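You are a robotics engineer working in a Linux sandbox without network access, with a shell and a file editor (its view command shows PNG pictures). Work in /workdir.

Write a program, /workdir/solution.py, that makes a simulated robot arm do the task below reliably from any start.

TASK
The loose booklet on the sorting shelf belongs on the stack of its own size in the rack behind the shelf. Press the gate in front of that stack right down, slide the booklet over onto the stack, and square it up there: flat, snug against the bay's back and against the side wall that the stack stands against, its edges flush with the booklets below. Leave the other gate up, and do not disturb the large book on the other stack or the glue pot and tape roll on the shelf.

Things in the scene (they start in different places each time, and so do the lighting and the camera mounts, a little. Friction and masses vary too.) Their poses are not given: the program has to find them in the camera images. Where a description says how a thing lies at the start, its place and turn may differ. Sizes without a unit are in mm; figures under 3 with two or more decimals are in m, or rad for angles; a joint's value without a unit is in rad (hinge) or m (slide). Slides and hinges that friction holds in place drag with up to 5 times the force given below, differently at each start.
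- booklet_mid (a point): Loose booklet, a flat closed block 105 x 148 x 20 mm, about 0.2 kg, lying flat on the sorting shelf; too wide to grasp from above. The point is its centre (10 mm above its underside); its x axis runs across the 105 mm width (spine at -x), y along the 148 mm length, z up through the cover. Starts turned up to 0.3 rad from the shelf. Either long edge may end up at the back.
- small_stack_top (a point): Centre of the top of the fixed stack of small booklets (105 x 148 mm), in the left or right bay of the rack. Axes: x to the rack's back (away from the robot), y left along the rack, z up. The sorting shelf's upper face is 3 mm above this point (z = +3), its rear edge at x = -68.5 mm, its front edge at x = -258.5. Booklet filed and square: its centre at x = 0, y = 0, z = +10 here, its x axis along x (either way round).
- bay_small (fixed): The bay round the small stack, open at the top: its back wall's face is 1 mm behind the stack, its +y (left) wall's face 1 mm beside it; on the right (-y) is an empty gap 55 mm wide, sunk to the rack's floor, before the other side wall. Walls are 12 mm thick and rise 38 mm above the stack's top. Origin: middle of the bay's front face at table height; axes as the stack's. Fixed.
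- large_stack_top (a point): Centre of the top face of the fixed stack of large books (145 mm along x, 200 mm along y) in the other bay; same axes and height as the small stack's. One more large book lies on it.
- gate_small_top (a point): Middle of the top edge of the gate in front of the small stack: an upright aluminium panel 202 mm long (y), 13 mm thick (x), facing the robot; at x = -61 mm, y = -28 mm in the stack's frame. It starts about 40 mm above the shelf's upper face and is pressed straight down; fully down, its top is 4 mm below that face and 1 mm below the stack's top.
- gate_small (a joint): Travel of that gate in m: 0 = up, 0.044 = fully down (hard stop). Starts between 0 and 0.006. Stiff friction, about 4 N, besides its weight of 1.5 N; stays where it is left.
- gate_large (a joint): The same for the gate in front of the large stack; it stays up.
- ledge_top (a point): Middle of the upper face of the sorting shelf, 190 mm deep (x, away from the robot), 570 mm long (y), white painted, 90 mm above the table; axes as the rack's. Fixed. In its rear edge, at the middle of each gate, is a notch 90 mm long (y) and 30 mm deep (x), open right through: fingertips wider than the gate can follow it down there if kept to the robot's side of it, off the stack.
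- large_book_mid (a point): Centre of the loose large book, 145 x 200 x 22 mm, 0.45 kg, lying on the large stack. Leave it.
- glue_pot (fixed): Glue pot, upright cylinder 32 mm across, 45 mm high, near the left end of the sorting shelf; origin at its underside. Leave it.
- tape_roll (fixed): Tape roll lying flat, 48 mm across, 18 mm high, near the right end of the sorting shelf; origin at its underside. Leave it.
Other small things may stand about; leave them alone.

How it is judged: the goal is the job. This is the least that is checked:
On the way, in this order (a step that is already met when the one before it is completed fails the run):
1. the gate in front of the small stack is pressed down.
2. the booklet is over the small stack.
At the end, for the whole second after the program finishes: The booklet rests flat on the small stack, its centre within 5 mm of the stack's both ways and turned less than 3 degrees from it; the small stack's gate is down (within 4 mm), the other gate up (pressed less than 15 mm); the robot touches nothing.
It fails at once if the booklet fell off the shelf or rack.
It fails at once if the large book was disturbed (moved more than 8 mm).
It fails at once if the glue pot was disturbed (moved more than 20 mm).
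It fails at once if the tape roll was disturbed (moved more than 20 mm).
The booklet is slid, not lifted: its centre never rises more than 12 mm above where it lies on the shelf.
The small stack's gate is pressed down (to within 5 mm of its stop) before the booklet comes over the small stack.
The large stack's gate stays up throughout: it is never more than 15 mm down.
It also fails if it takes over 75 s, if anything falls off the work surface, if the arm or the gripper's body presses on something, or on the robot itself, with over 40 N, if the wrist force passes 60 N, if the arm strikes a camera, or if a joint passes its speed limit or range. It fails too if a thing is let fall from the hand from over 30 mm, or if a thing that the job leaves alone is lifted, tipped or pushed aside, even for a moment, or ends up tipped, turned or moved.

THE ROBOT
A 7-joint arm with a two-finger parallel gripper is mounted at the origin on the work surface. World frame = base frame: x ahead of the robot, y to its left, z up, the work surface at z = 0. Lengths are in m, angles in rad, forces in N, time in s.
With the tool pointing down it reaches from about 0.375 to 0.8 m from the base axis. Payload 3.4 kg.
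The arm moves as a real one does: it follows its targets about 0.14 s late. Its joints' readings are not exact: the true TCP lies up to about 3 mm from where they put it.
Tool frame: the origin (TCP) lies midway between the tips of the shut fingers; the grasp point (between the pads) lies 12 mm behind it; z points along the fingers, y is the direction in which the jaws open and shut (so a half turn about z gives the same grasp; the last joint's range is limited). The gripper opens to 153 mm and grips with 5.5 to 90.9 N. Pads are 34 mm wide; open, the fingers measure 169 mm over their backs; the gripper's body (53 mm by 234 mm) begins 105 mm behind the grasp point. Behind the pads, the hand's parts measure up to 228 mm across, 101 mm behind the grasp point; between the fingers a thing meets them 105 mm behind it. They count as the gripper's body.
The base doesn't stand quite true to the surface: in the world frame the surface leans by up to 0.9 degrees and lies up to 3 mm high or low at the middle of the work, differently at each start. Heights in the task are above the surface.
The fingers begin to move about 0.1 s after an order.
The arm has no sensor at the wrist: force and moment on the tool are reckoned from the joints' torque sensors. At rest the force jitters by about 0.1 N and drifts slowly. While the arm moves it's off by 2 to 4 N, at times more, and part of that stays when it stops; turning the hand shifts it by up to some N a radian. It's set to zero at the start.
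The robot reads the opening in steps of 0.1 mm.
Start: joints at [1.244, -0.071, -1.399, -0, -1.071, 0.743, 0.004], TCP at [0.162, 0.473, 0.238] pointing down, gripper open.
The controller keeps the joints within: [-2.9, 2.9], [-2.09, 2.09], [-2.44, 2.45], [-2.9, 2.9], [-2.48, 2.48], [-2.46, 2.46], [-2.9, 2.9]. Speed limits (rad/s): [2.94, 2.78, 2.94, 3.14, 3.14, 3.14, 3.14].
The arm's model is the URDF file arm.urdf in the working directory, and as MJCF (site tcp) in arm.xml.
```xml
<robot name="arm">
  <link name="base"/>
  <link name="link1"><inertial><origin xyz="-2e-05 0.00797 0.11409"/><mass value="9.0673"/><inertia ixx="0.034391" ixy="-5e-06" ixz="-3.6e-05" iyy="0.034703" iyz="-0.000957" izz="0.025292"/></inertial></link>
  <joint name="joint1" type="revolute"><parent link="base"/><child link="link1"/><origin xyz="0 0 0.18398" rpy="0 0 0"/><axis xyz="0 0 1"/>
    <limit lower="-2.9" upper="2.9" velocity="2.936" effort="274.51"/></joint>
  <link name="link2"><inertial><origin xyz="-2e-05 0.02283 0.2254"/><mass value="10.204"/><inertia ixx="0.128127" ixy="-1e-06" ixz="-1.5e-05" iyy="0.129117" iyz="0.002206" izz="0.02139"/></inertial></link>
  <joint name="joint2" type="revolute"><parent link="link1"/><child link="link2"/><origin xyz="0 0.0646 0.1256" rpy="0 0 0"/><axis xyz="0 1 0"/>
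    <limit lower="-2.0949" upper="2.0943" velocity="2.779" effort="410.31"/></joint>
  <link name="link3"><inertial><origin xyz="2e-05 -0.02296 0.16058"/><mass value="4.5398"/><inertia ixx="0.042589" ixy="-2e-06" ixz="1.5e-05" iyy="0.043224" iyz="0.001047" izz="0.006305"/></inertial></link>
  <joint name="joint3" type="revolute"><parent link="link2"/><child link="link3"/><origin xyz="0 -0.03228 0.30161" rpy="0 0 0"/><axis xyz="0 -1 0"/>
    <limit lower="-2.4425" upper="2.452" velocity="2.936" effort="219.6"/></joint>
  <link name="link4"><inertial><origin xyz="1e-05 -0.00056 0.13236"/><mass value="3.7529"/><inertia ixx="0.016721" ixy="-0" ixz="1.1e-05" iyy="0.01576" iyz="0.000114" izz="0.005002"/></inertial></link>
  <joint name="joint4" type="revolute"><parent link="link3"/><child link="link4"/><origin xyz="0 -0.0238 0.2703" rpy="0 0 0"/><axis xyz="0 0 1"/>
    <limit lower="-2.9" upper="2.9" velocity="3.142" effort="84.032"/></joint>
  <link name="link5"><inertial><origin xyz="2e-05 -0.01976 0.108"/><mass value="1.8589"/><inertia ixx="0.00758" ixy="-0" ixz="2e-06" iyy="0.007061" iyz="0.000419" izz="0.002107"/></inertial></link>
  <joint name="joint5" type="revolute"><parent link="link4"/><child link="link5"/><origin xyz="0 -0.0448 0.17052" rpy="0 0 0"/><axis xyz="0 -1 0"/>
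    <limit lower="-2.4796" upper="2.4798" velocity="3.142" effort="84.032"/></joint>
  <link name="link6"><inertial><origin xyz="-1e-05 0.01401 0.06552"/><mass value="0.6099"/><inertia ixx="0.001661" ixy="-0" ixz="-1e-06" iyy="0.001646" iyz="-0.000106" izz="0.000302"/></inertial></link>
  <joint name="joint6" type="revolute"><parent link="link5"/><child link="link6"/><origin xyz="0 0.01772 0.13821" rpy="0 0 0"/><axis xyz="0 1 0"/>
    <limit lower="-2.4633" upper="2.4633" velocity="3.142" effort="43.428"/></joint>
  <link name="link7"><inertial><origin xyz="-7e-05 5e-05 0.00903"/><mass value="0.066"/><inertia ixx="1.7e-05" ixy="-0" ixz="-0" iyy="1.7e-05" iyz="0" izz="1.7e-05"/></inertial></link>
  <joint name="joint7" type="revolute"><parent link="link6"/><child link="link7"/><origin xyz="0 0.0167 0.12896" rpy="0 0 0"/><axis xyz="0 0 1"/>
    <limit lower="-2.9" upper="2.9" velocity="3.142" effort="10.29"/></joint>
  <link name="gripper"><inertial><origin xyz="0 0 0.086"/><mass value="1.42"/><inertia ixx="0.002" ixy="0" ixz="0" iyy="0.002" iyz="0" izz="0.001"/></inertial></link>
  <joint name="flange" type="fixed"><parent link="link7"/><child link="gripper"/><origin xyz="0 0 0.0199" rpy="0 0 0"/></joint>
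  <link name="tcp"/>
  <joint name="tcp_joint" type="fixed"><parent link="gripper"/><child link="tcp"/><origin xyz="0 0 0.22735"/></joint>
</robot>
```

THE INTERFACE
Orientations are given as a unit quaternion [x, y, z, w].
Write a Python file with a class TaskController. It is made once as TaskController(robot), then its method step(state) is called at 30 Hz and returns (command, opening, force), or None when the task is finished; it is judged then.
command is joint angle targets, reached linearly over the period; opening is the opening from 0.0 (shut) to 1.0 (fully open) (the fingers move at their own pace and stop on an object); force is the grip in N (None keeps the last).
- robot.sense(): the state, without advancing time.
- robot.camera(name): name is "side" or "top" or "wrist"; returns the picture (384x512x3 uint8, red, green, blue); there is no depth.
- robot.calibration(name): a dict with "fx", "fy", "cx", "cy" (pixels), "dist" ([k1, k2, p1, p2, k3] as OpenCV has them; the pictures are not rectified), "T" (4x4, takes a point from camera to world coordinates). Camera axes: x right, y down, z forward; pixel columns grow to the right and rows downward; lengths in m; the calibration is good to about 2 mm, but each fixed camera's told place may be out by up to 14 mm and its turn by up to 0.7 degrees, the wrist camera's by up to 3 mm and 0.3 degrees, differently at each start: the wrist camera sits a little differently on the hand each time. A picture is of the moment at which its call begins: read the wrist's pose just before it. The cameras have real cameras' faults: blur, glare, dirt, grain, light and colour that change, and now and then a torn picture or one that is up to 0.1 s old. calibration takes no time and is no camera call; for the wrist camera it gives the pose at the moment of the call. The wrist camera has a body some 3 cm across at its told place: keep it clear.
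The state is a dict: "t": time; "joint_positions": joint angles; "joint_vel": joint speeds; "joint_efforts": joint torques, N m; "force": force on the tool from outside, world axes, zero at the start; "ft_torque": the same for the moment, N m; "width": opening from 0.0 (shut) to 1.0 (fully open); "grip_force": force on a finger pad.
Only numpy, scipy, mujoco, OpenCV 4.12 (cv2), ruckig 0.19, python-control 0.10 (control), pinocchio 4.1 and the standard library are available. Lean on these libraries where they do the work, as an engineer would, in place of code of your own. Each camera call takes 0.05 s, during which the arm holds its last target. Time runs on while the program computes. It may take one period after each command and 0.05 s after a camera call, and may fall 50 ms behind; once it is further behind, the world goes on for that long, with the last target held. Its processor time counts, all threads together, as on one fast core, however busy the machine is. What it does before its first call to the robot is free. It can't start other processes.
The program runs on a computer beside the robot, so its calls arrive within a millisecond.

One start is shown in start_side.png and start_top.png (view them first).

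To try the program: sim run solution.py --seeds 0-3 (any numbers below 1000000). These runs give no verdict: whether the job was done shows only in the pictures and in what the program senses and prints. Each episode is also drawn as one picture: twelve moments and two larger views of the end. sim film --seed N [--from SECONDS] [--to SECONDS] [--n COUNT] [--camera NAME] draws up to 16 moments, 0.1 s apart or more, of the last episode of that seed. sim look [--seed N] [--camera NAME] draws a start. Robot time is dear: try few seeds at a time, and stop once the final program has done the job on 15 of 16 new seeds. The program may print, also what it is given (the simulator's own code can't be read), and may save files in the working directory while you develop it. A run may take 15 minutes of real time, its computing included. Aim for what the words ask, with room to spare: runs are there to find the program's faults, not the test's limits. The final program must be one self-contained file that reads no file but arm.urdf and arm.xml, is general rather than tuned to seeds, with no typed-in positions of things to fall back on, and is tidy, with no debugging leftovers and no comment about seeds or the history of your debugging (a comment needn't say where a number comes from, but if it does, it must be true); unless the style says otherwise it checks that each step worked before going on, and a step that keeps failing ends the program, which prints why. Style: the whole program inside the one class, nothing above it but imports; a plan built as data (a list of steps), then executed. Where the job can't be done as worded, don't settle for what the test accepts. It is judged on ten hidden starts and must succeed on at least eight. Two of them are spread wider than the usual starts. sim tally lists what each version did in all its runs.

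View /workdir/start_side.png

View /workdir/start_top.png

```bash
cd /workdir; ls -la; cat arm.xml; sim --help; nproc
```

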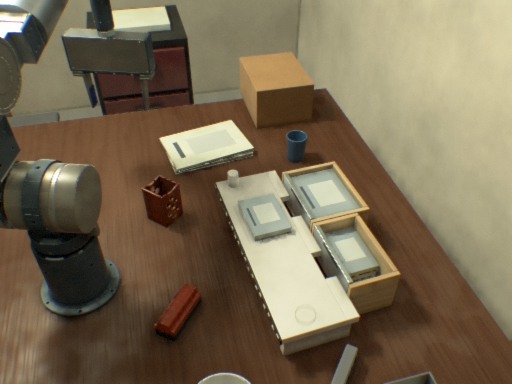

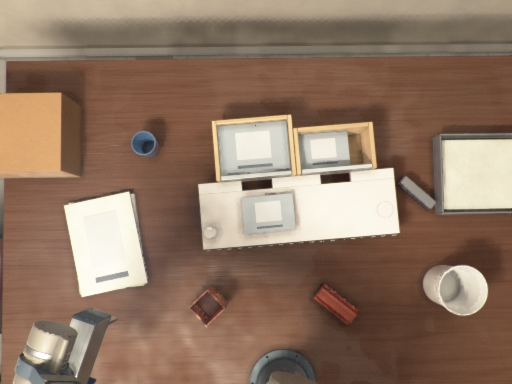

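```text
total 508
drwxr-xr-x  3 agent agent   4096 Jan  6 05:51 .
drwxr-xr-x 23 root  root    4096 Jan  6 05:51 ..
-rw-r--r--  1 agent agent   3488 Jan  1  1970 arm.urdf
-rw-r--r--  1 agent agent   2423 Jan  1  1970 arm.xml
drwxr-xr-x  2 agent agent   4096 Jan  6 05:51 pics
-rw-r--r--  1 agent agent 263432 Jan  1  1970 start_side.png
-rw-r--r--  1 agent agent 230179 Jan  1  1970 start_top.png
<mujoco model="arm">
  <compiler angle="radian" eulerseq="XYZ"/>
  <worldbody>
    <body name="link1" pos="0 0 0.18398" euler="0 0 0">
      <joint name="joint1" axis="0 0 1" range="-2.9 2.9" armature="11.5"/>
      <inertial pos="-2e-05 0.00797 0.11409" mass="9.0673" fullinertia="0.034391 0.034703 0.025292 -5e-06 -3.6e-05 -0.000957"/>
      <body name="link2" pos="0 0.0646 0.1256" euler="0 0 0">
        <joint name="joint2" axis="0 1 0" range="-2.0949 2.0943" armature="19.7"/>
        <inertial pos="-2e-05 0.02283 0.2254" mass="10.204" fullinertia="0.128127 0.129117 0.02139 -1e-06 -1.5e-05 0.002206"/>
        <body name="link3" pos="0 -0.03228 0.30161" euler="0 0 0">
          <joint name="joint3" axis="0 -1 0" range="-2.4425 2.452" armature="10.8"/>
          <inertial pos="2e-05 -0.02296 0.16058" mass="4.5398" fullinertia="0.042589 0.043224 0.006305 -2e-06 1.5e-05 0.001047"/>
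          <body name="link4" pos="0 -0.0238 0.2703" euler="0 0 0">
            <joint name="joint4" axis="0 0 1" range="-2.9 2.9" armature="1.33"/>
            <inertial pos="1e-05 -0.00056 0.13236" mass="3.7529" fullinertia="0.016721 0.01576 0.005002 -0 1.1e-05 0.000114"/>
            <body name="link5" pos="0 -0.0448 0.17052" euler="0 0 0">
              <joint name="joint5" axis="0 -1 0" range="-2.4796 2.4798" armature="0.683"/>
              <inertial pos="2e-05 -0.01976 0.108" mass="1.8589" fullinertia="0.00758 0.007061 0.002107 -0 2e-06 0.000419"/>
              <body name="link6" pos="0 0.01772 0.13821" euler="0 0 0">
                <joint name="joint6" axis="0 1 0" range="-2.4633 2.4633" armature="0.244"/>
                <inertial pos="-1e-05 0.01401 0.06552" mass="0.6099" fullinertia="0.001661 0.001646 0.000302 -0 -1e-06 -0.000106"/>
                <body name="link7" pos="0 0.0167 0.12896" euler="0 0 0">
                  <joint name="joint7" axis="0 0 1" range="-2.9 2.9" armature="0.0309"/>
                  <inertial pos="-7e-05 5e-05 0.00903" mass="0.066" fullinertia="1.7e-05 1.7e-05 1.7e-05 -0 -0 0"/>
                  <body name="gripper" pos="0 0 0.0199" euler="0 0 0">
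                    <inertial pos="0 0 0.086" mass="1.42" diaginertia="0.002 0.002 0.001"/>
                    <site name="tcp" pos="0 0 0.22735"/>
                  </body>
                </body>
              </body>
            </body>
          </body>
        </body>
      </body>
    </body>
  </worldbody>
</mujoco>usage: sim [-h] {run,look,film,tally} ...

positional arguments:
  {run,look,film,tally}

options:
  -h, --help            show this help message and exit
4
```

```bash
cd /workdir; for c in run look film tally; do sim $c --help; done; ls pics; for s in 1 2 3; do sim look --seed $s; done; sim look --seed 1 --camera wrist; ls pics
```

```text
usage: sim run [-h] [--seeds SEEDS] [--film] program

positional arguments:
  program

options:
  -h, --help     show this help message and exit
  --seeds SEEDS
  --film
usage: sim look [-h] [--seed SEED] [--camera CAMERA]

options:
  -h, --help       show this help message and exit
  --seed SEED
  --camera CAMERA
usage: sim film [-h] [--seed SEED] [--from START] [--to STOP] [--n N]
                [--camera CAMERA]

options:
  -h, --help       show this help message and exit
  --seed SEED
  --from START
  --to STOP
  --n N
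  --camera CAMERA
usage: sim tally [-h] [program]

positional arguments:
  program

options:
  -h, --help  show this help message and exit
picture: /workdir/pics/look_1.png
picture: /workdir/pics/look_2.png
picture: /workdir/pics/look_3.png
picture: /workdir/pics/look_4.png
look_1.png
look_2.png
look_3.png
look_4.png
```

View /workdir/pics/look_1.png

View /workdir/pics/look_2.png

View /workdir/pics/look_3.png

View /workdir/pics/look_4.png

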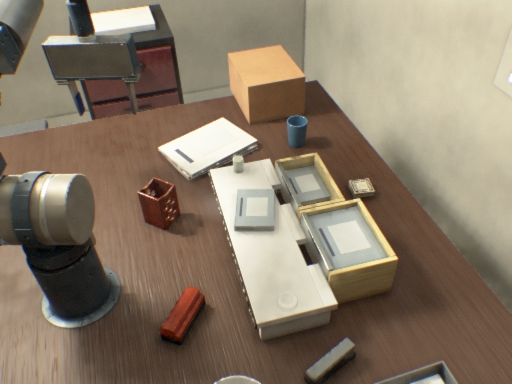

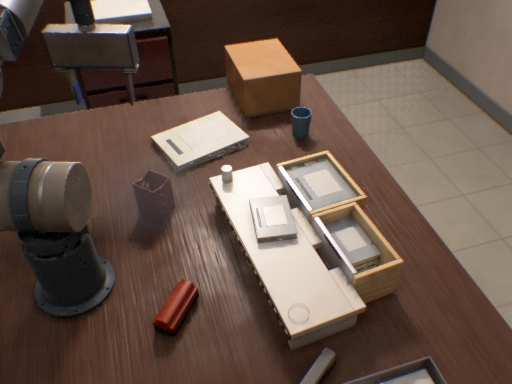

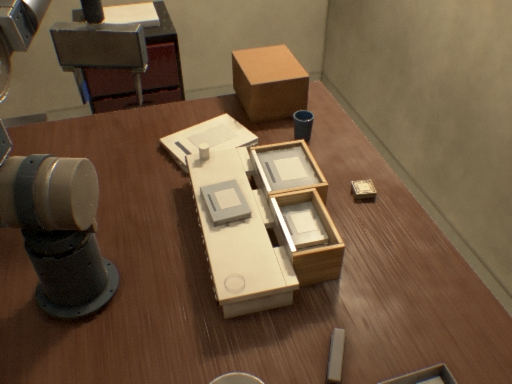

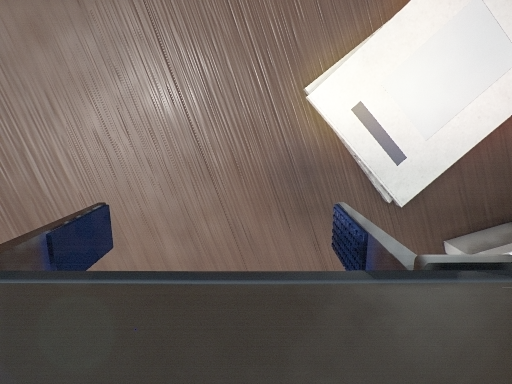

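```bash
cd /workdir; mkdir -p data; cat > probe.py <<'E'
import numpy as np, mujoco, pickle, time, cv2
class TaskController:
    def __init__(s, robot):
        s.r=robot; s.m=mujoco.MjModel.from_xml_path('arm.xml'); s.d=mujoco.MjData(s.m)
        st=robot.sense(); q=np.array(st['joint_positions']); print(st)
        p,R=s.fk(q); print(p,R)
        np.set_printoptions(precision=4,suppress=True)
        for n in ['top','side','wrist']: print(n,robot.calibration(n))
        T=np.eye(4);T[:3,:3]=R;T[:3,3]=p
        print(np.linalg.inv(T)@np.array(robot.calibration('wrist')['T']))
    def fk(s,q):
        s.d.qpos[:]=q; mujoco.mj_kinematics(s.m,s.d); return s.d.site_xpos[0].copy(), s.d.site_xmat[0].reshape(3,3).copy()
    def step(s,st): return None
E
sim run probe.py --seeds 0; for s in 1 2 3 4 5 6 7 8 9; do sim look --seed $s --camera top; done
```

```text
seed 0: ran (1.3 s)
  peaks (forces smoothed over 0.04 s; joint_speed as a share of its limit): {'wrist_N': 0.03, 'joint_speed': 0.0}
  printed:
    {'t': 0.0, 'joint_positions': array([ 1.24369964e+00, -7.04767768e-02, -1.39952359e+00,  8.31736482e-05,
           -1.07123721e+00,  7.42776554e-01,  3.70231168e-03]), 'joint_vel': array([-2.96859093e-03, -1.34134372e-03, -1.63401881e-03, -1.07596574e-06,
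           -1.02011578e-04,  4.01572114e-03,  7.41787577e-04]), 'joint_efforts': array([-8.18581207e-02, -3.77172525e+01,  4.12652035e+01, -1.84923594e+00,
            3.19518974e+00,  6.17807021e-02,  3.08120786e-02]), 'force': array([0., 0., 0.]), 'ft_torque': array([-0.0015593 , -0.00100861, -0.00234543]), 'grip_force': 0.0, 'width': 0.9996337475474166}
    [0.16222184 0.47246661 0.23782216] [[-3.24779519e-01 -9.45789598e-01 -5.48084334e-04]
     [-9.45788617e-01  3.24779973e-01 -1.36416295e-03]
     [ 1.46821794e-03  7.53197386e-05 -9.99998919e-01]]
    top {'fx': 487.46666666666664, 'fy': 487.46666666666664, 'cx': 261.68666666666667, 'cy': 202.38, 'dist': array([-0.0038,  0.    ,  0.    ,  0.    ,  0.    ]), 'T': array([[-0.013 , -0.9982,  0.0584,  0.4551],
           [-0.9999,  0.0135,  0.0067,  0.042 ],
           [-0.0075, -0.0583, -0.9983,  1.5044],
           [ 0.    ,  0.    ,  0.    ,  1.    ]])}
    side {'fx': 484.05333333333334, 'fy': 484.05333333333334, 'cx': 268.94, 'cy': 202.91333333333333, 'dist': array([-0.0024,  0.    ,  0.    ,  0.    ,  0.    ]), 'T': array([[ 0.9574, -0.1929,  0.2147,  0.2447],
           [-0.2886, -0.6319,  0.7193, -0.9023],
           [-0.0031, -0.7507, -0.6607,  0.9773],
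           [ 0.    ,  0.    ,  0.    ,  1.    ]])}
    wrist {'fx': 313.088, 'fy': 312.72800000000007, 'cx': 258.084, 'cy': 191.612, 'dist': array([-0.0546,  0.0603,  0.0001,  0.0009, -0.0196]), 'T': array([[ 0.9462, -0.3169, -0.0654,  0.2059],
           [-0.3236, -0.9264, -0.1925,  0.527 ],
           [ 0.0005,  0.2033, -0.9791,  0.4446],
           [ 0.    ,  0.    ,  0.    ,  1.    ]])}
    [[-0.0013  0.9794  0.2019 -0.0654]
     [-1.     -0.0011 -0.0008 -0.0236]
     [-0.0006 -0.2019  0.9794 -0.2069]
     [ 0.      0.      0.      1.    ]]
1 run
picture: /workdir/pics/look_5.png
picture: /workdir/pics/look_6.png
picture: /workdir/pics/look_7.png
picture: /workdir/pics/look_8.png
picture: /workdir/pics/look_9.png
picture: /workdir/pics/look_10.png
picture: /workdir/pics/look_11.png
picture: /workdir/pics/look_12.png
picture: /workdir/pics/look_13.png
```

```bash
cd /workdir; python3 -c "
import cv2,numpy as np
im=[cv2.imread(f'pics/look_{i}.png') for i in range(5,14)]
cv2.imwrite('m.png',np.vstack([np.hstack(im[i*3:i*3+3]) for i in range(3)]))"
```

View /workdir/m.png

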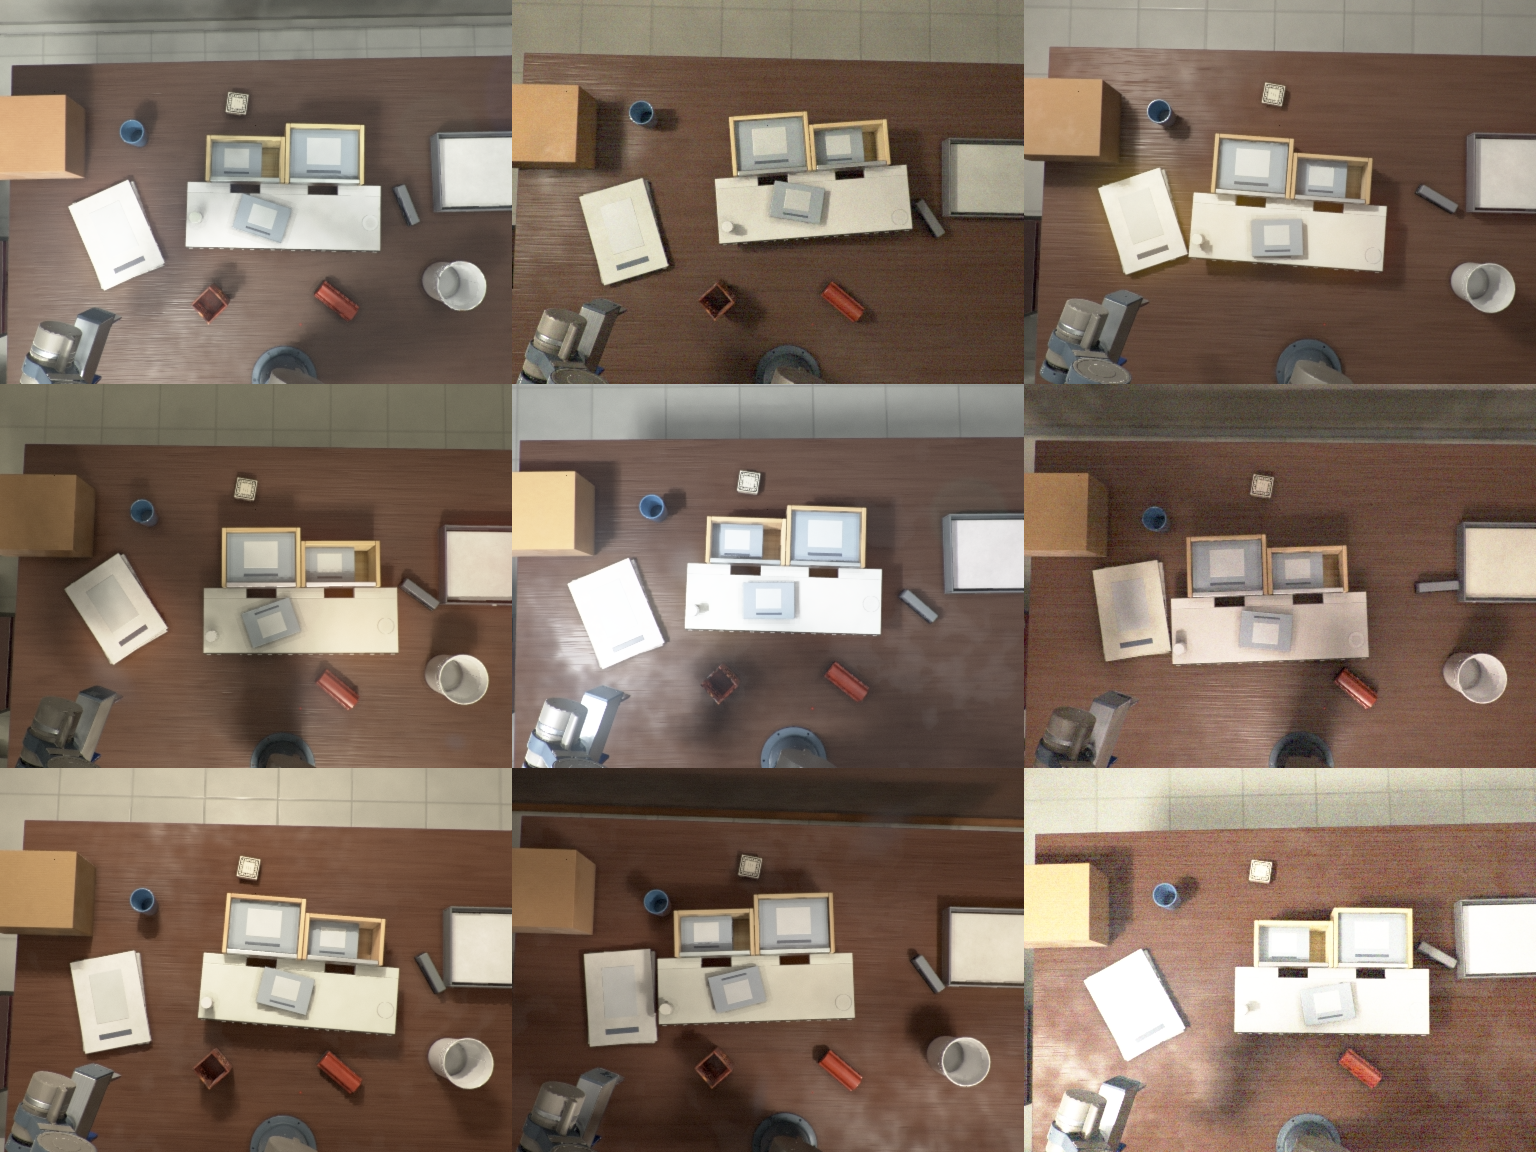

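```bash
cd /workdir; cat > probe.py <<'E'
import numpy as np, mujoco, pickle, time, cv2, os
from scipy.spatial.transform import Rotation as Rot
class TaskController:
    def __init__(s, robot):
        s.r=robot; s.m=mujoco.MjModel.from_xml_path('arm.xml'); s.d=mujoco.MjData(s.m)
        s.q=np.array(robot.sense()['joint_positions']); s.q0=s.q.copy(); s.o=1.0; s.g=s.run(); s.D=[]
    def fk(s,q):
        s.d.qpos[:]=q; mujoco.mj_kinematics(s.m,s.d); mujoco.mj_comPos(s.m,s.d); return s.d.site_xpos[0].copy(), s.d.site_xmat[0].reshape(3,3).copy()
    def ik(s,p,yaw):
        R=Rot.from_euler('z',yaw).as_matrix()@np.diag([-1,1,-1.]); q=s.q.copy()
        for i in range(200):
            a,B=s.fk(q); e=np.r_[p-a,Rot.from_matrix(R@B.T).as_rotvec()]
            J=np.zeros((6,7)); mujoco.mj_jacSite(s.m,s.d,J[:3],J[3:],0)
            Ji=J.T@np.linalg.inv(J@J.T+1e-5*np.eye(6)); n=np.zeros(7); n[3:6]=(s.q0-q)[3:6]
            dq=Ji@e+0.2*(np.eye(7)-Ji@J)@n; q+=dq*min(1,0.2/abs(dq).max())
        return q
    def go(s,p,yaw,T):
        a=s.q.copy(); b=s.ik(np.array(p),yaw); n=int(T*30); print(np.round(b,2))
        for i in range(1,n+1):
            u=i/n; s.q=a+(b-a)*(10*u**3-15*u**4+6*u**5); yield
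        for i in range(12): yield
    def snap(s,n):
        st=s.r.sense(); c=s.r.calibration(n); s.D.append((n,c,s.r.camera(n),s.fk(st['joint_positions']),st['width']))
    def run(s):
        for n in ['top','top','top','side']: s.snap(n)
        yield from s.go([0.52,0,0.36],0,2.2); s.snap('wrist'); s.snap('wrist')
        yield from s.go([0.50,0.1,0.24],0,1); s.snap('wrist')
        yield from s.go([0.50,-0.1,0.24],0,1); s.snap('wrist')
        s.o=0
        yield from s.go([0.55,0,0.30],1.57,1.8); s.snap('wrist'); s.snap('side')
        yield from s.go([0.55,0,0.30],0,1.5); s.snap('wrist'); s.snap('side')
        pickle.dump(s.D,open(f'data/d{time.time_ns()}.pk','wb'))
    def step(s,st):
        try: next(s.g)
        except StopIteration: return None
        return s.q,s.o,20
E
for s in 1 2 9; do sim run probe.py --seeds $s; done; ls data
python3 -c "
import cv2,numpy as np,pickle,glob
r=[]
for f in sorted(glob.glob('data/d*.pk')):
    D=pickle.load(open(f,'rb')); r.append(np.hstack([D[i][2] for i in (4,6,8,10)]))
cv2.imwrite('m.png',np.vstack(r)[...,::-1])"
```

View /workdir/m.png

```text
seed 1: ran (11.4 s)
  peaks (forces smoothed over 0.04 s; joint_speed as a share of its limit): {'wrist_N': 1.73, 'joint_speed': 0.6}
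  printed:
    [ 0.    0.09 -0.98 -0.   -1.18  0.89  0.  ]
    [ 0.2  -0.04 -1.36  0.   -1.07  0.74  0.2 ]
    [-0.19 -0.04 -1.36  0.   -1.07  0.74 -0.19]
    [ 0.    0.13 -1.06 -0.   -1.13  0.82 -1.57]
    [ 0.    0.13 -1.06 -0.   -1.13  0.82  0.  ]
seed 1 drawn, picture: /workdir/pics/film_2_1.png
1 run
seed 2: ran (11.4 s)
  peaks (forces smoothed over 0.04 s; joint_speed as a share of its limit): {'wrist_N': 1.73, 'joint_speed': 0.6}
  printed:
    [ 0.    0.09 -0.98 -0.   -1.18  0.89  0.  ]
    [ 0.2  -0.04 -1.36  0.   -1.07  0.74  0.2 ]
    [-0.19 -0.04 -1.36  0.   -1.07  0.74 -0.19]
    [ 0.    0.13 -1.06 -0.   -1.13  0.82 -1.57]
    [ 0.    0.13 -1.06 -0.   -1.13  0.82  0.  ]
seed 2 drawn, picture: /workdir/pics/film_3_2.png
1 run
seed 9: ran (11.4 s)
  peaks (forces smoothed over 0.04 s; joint_speed as a share of its limit): {'wrist_N': 1.73, 'joint_speed': 0.6}
  printed:
    [ 0.    0.09 -0.98 -0.   -1.18  0.89  0.  ]
    [ 0.2  -0.04 -1.36  0.   -1.07  0.74  0.2 ]
    [-0.19 -0.04 -1.36  0.   -1.07  0.74 -0.19]
    [ 0.    0.13 -1.06 -0.   -1.13  0.82 -1.57]
    [ 0.    0.13 -1.06 -0.   -1.13  0.82  0.  ]
seed 9 drawn, picture: /workdir/pics/film_4_9.png
1 run
d1799215076504597207.pk
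d1799215133644688601.pk
d1799215210328559466.pk
```

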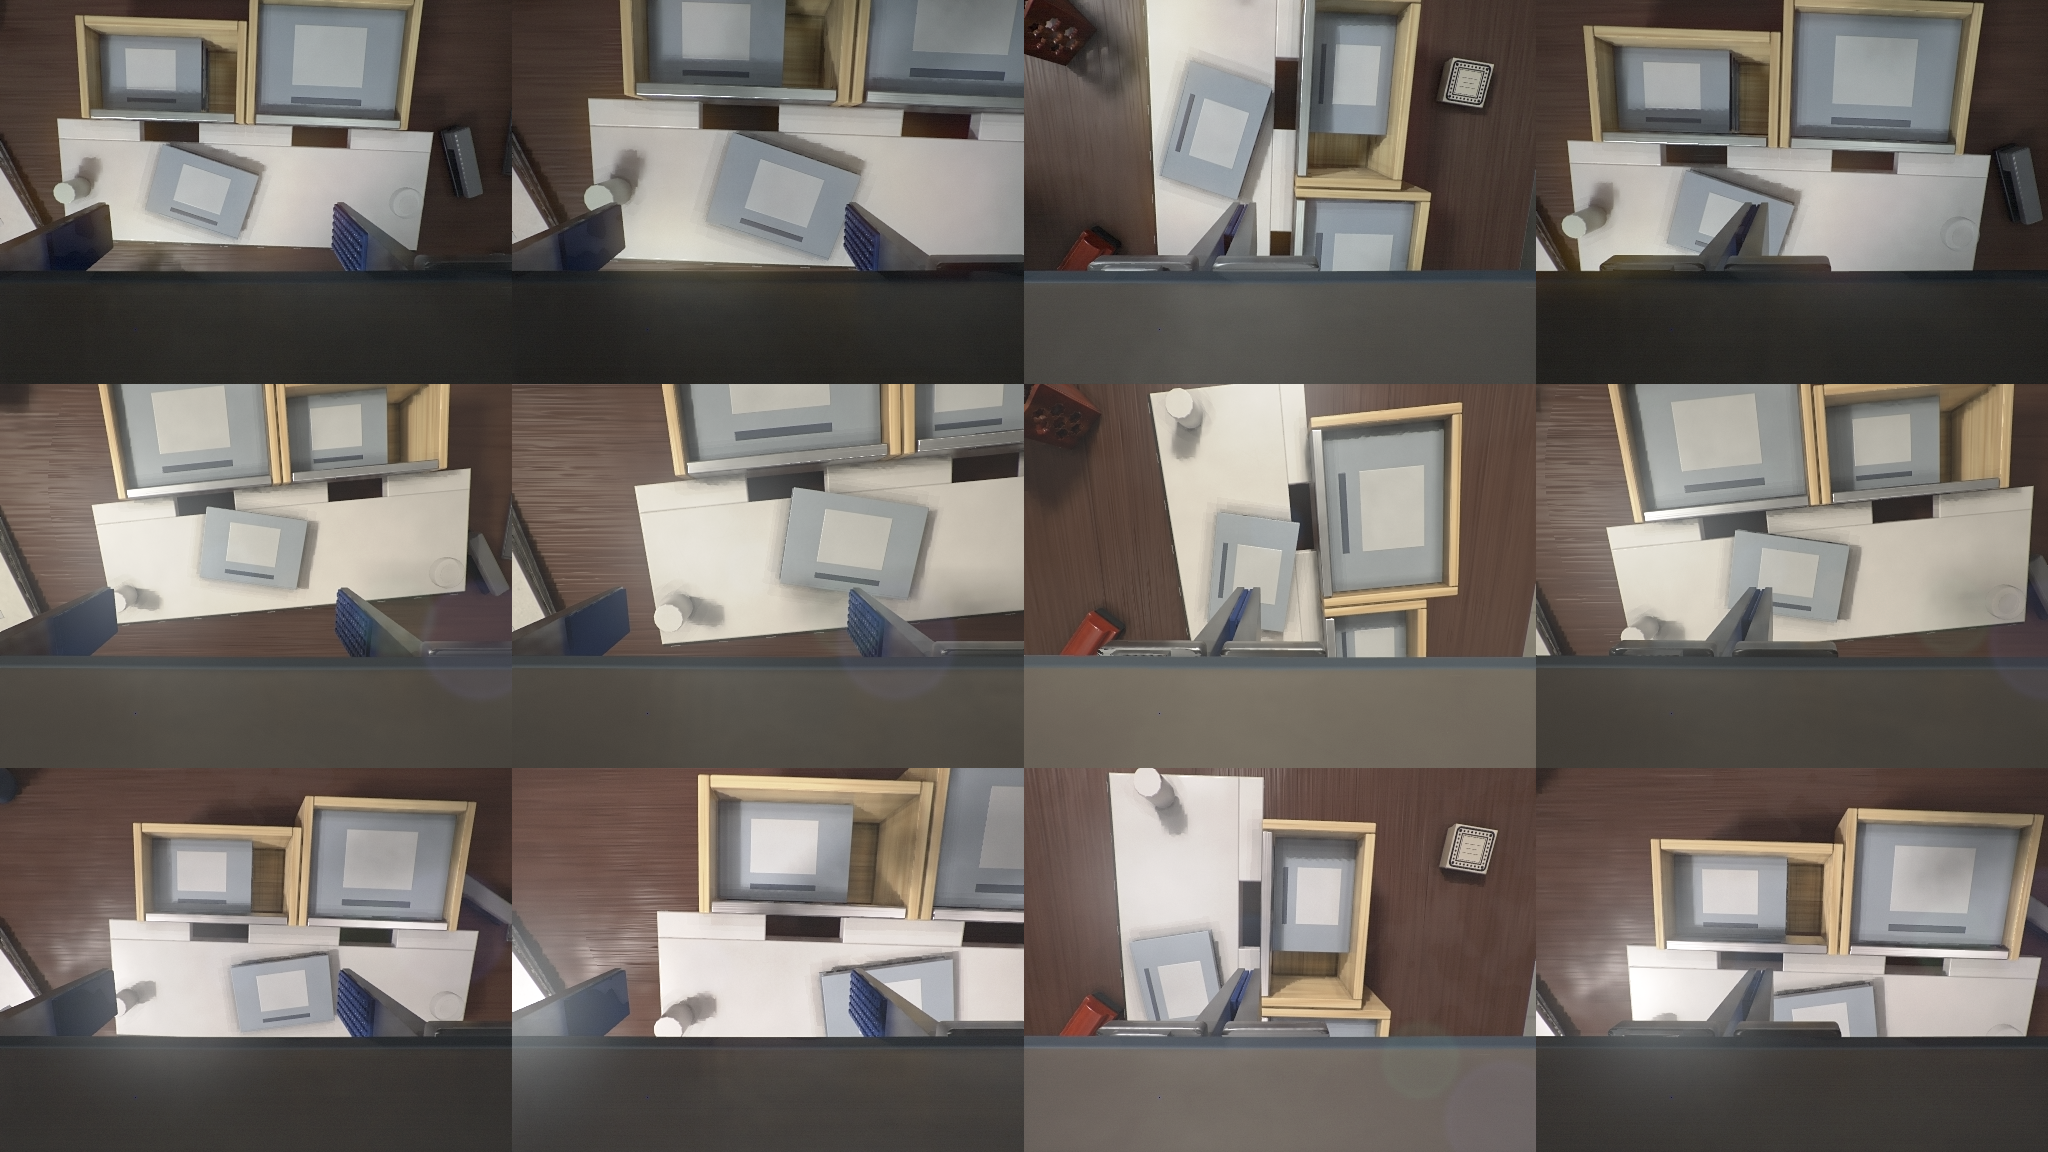

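```bash
cd /workdir; cat > v0.py <<'E'
import cv2,numpy as np,pickle,glob
def proj(c,P):
    T=c['T']; p=(P-T[:3,3])@T[:3,:3]; x=p[...,0]/p[...,2]; y=p[...,1]/p[...,2]
    k1,k2,p1,p2,k3=c['dist']; r=x*x+y*y; g=1+r*(k1+r*(k2+r*k3))
    return np.stack([c['fx']*(x*g+2*p1*x*y+p2*(r+2*x*x))+c['cx'],c['fy']*(y*g+p1*(r+2*y*y)+2*p2*x*y)+c['cy']],-1)
if __name__=='__main__':
  D=pickle.load(open(sorted(glob.glob('data/d*.pk'))[2],'rb'))
  out=[]
  for i,z in((4,.09),(4,.125)):
    X,Y=np.meshgrid(np.arange(.75,.35,-.0005),np.arange(.25,-.4,-.0005),indexing='ij')
    uv=proj(D[i][1],np.stack([X,Y,0*X+z],-1)).astype('f4')
    out.append(cv2.remap(D[i][2],uv,None,cv2.INTER_CUBIC))
  cv2.imwrite('m.png',np.vstack(out)[...,::-1])
  D=pickle.load(open(sorted(glob.glob('data/d*.pk'))[0],'rb'))
  cv2.imwrite('m2.png',cv2.resize(np.hstack([D[9][2][:300,150:450],D[11][2][:300,150:450]]),None,fx=3,fy=3,interpolation=cv2.INTER_CUBIC)[...,::-1])
E
python3 v0.py
```

View /workdir/m.png

View /workdir/m2.png

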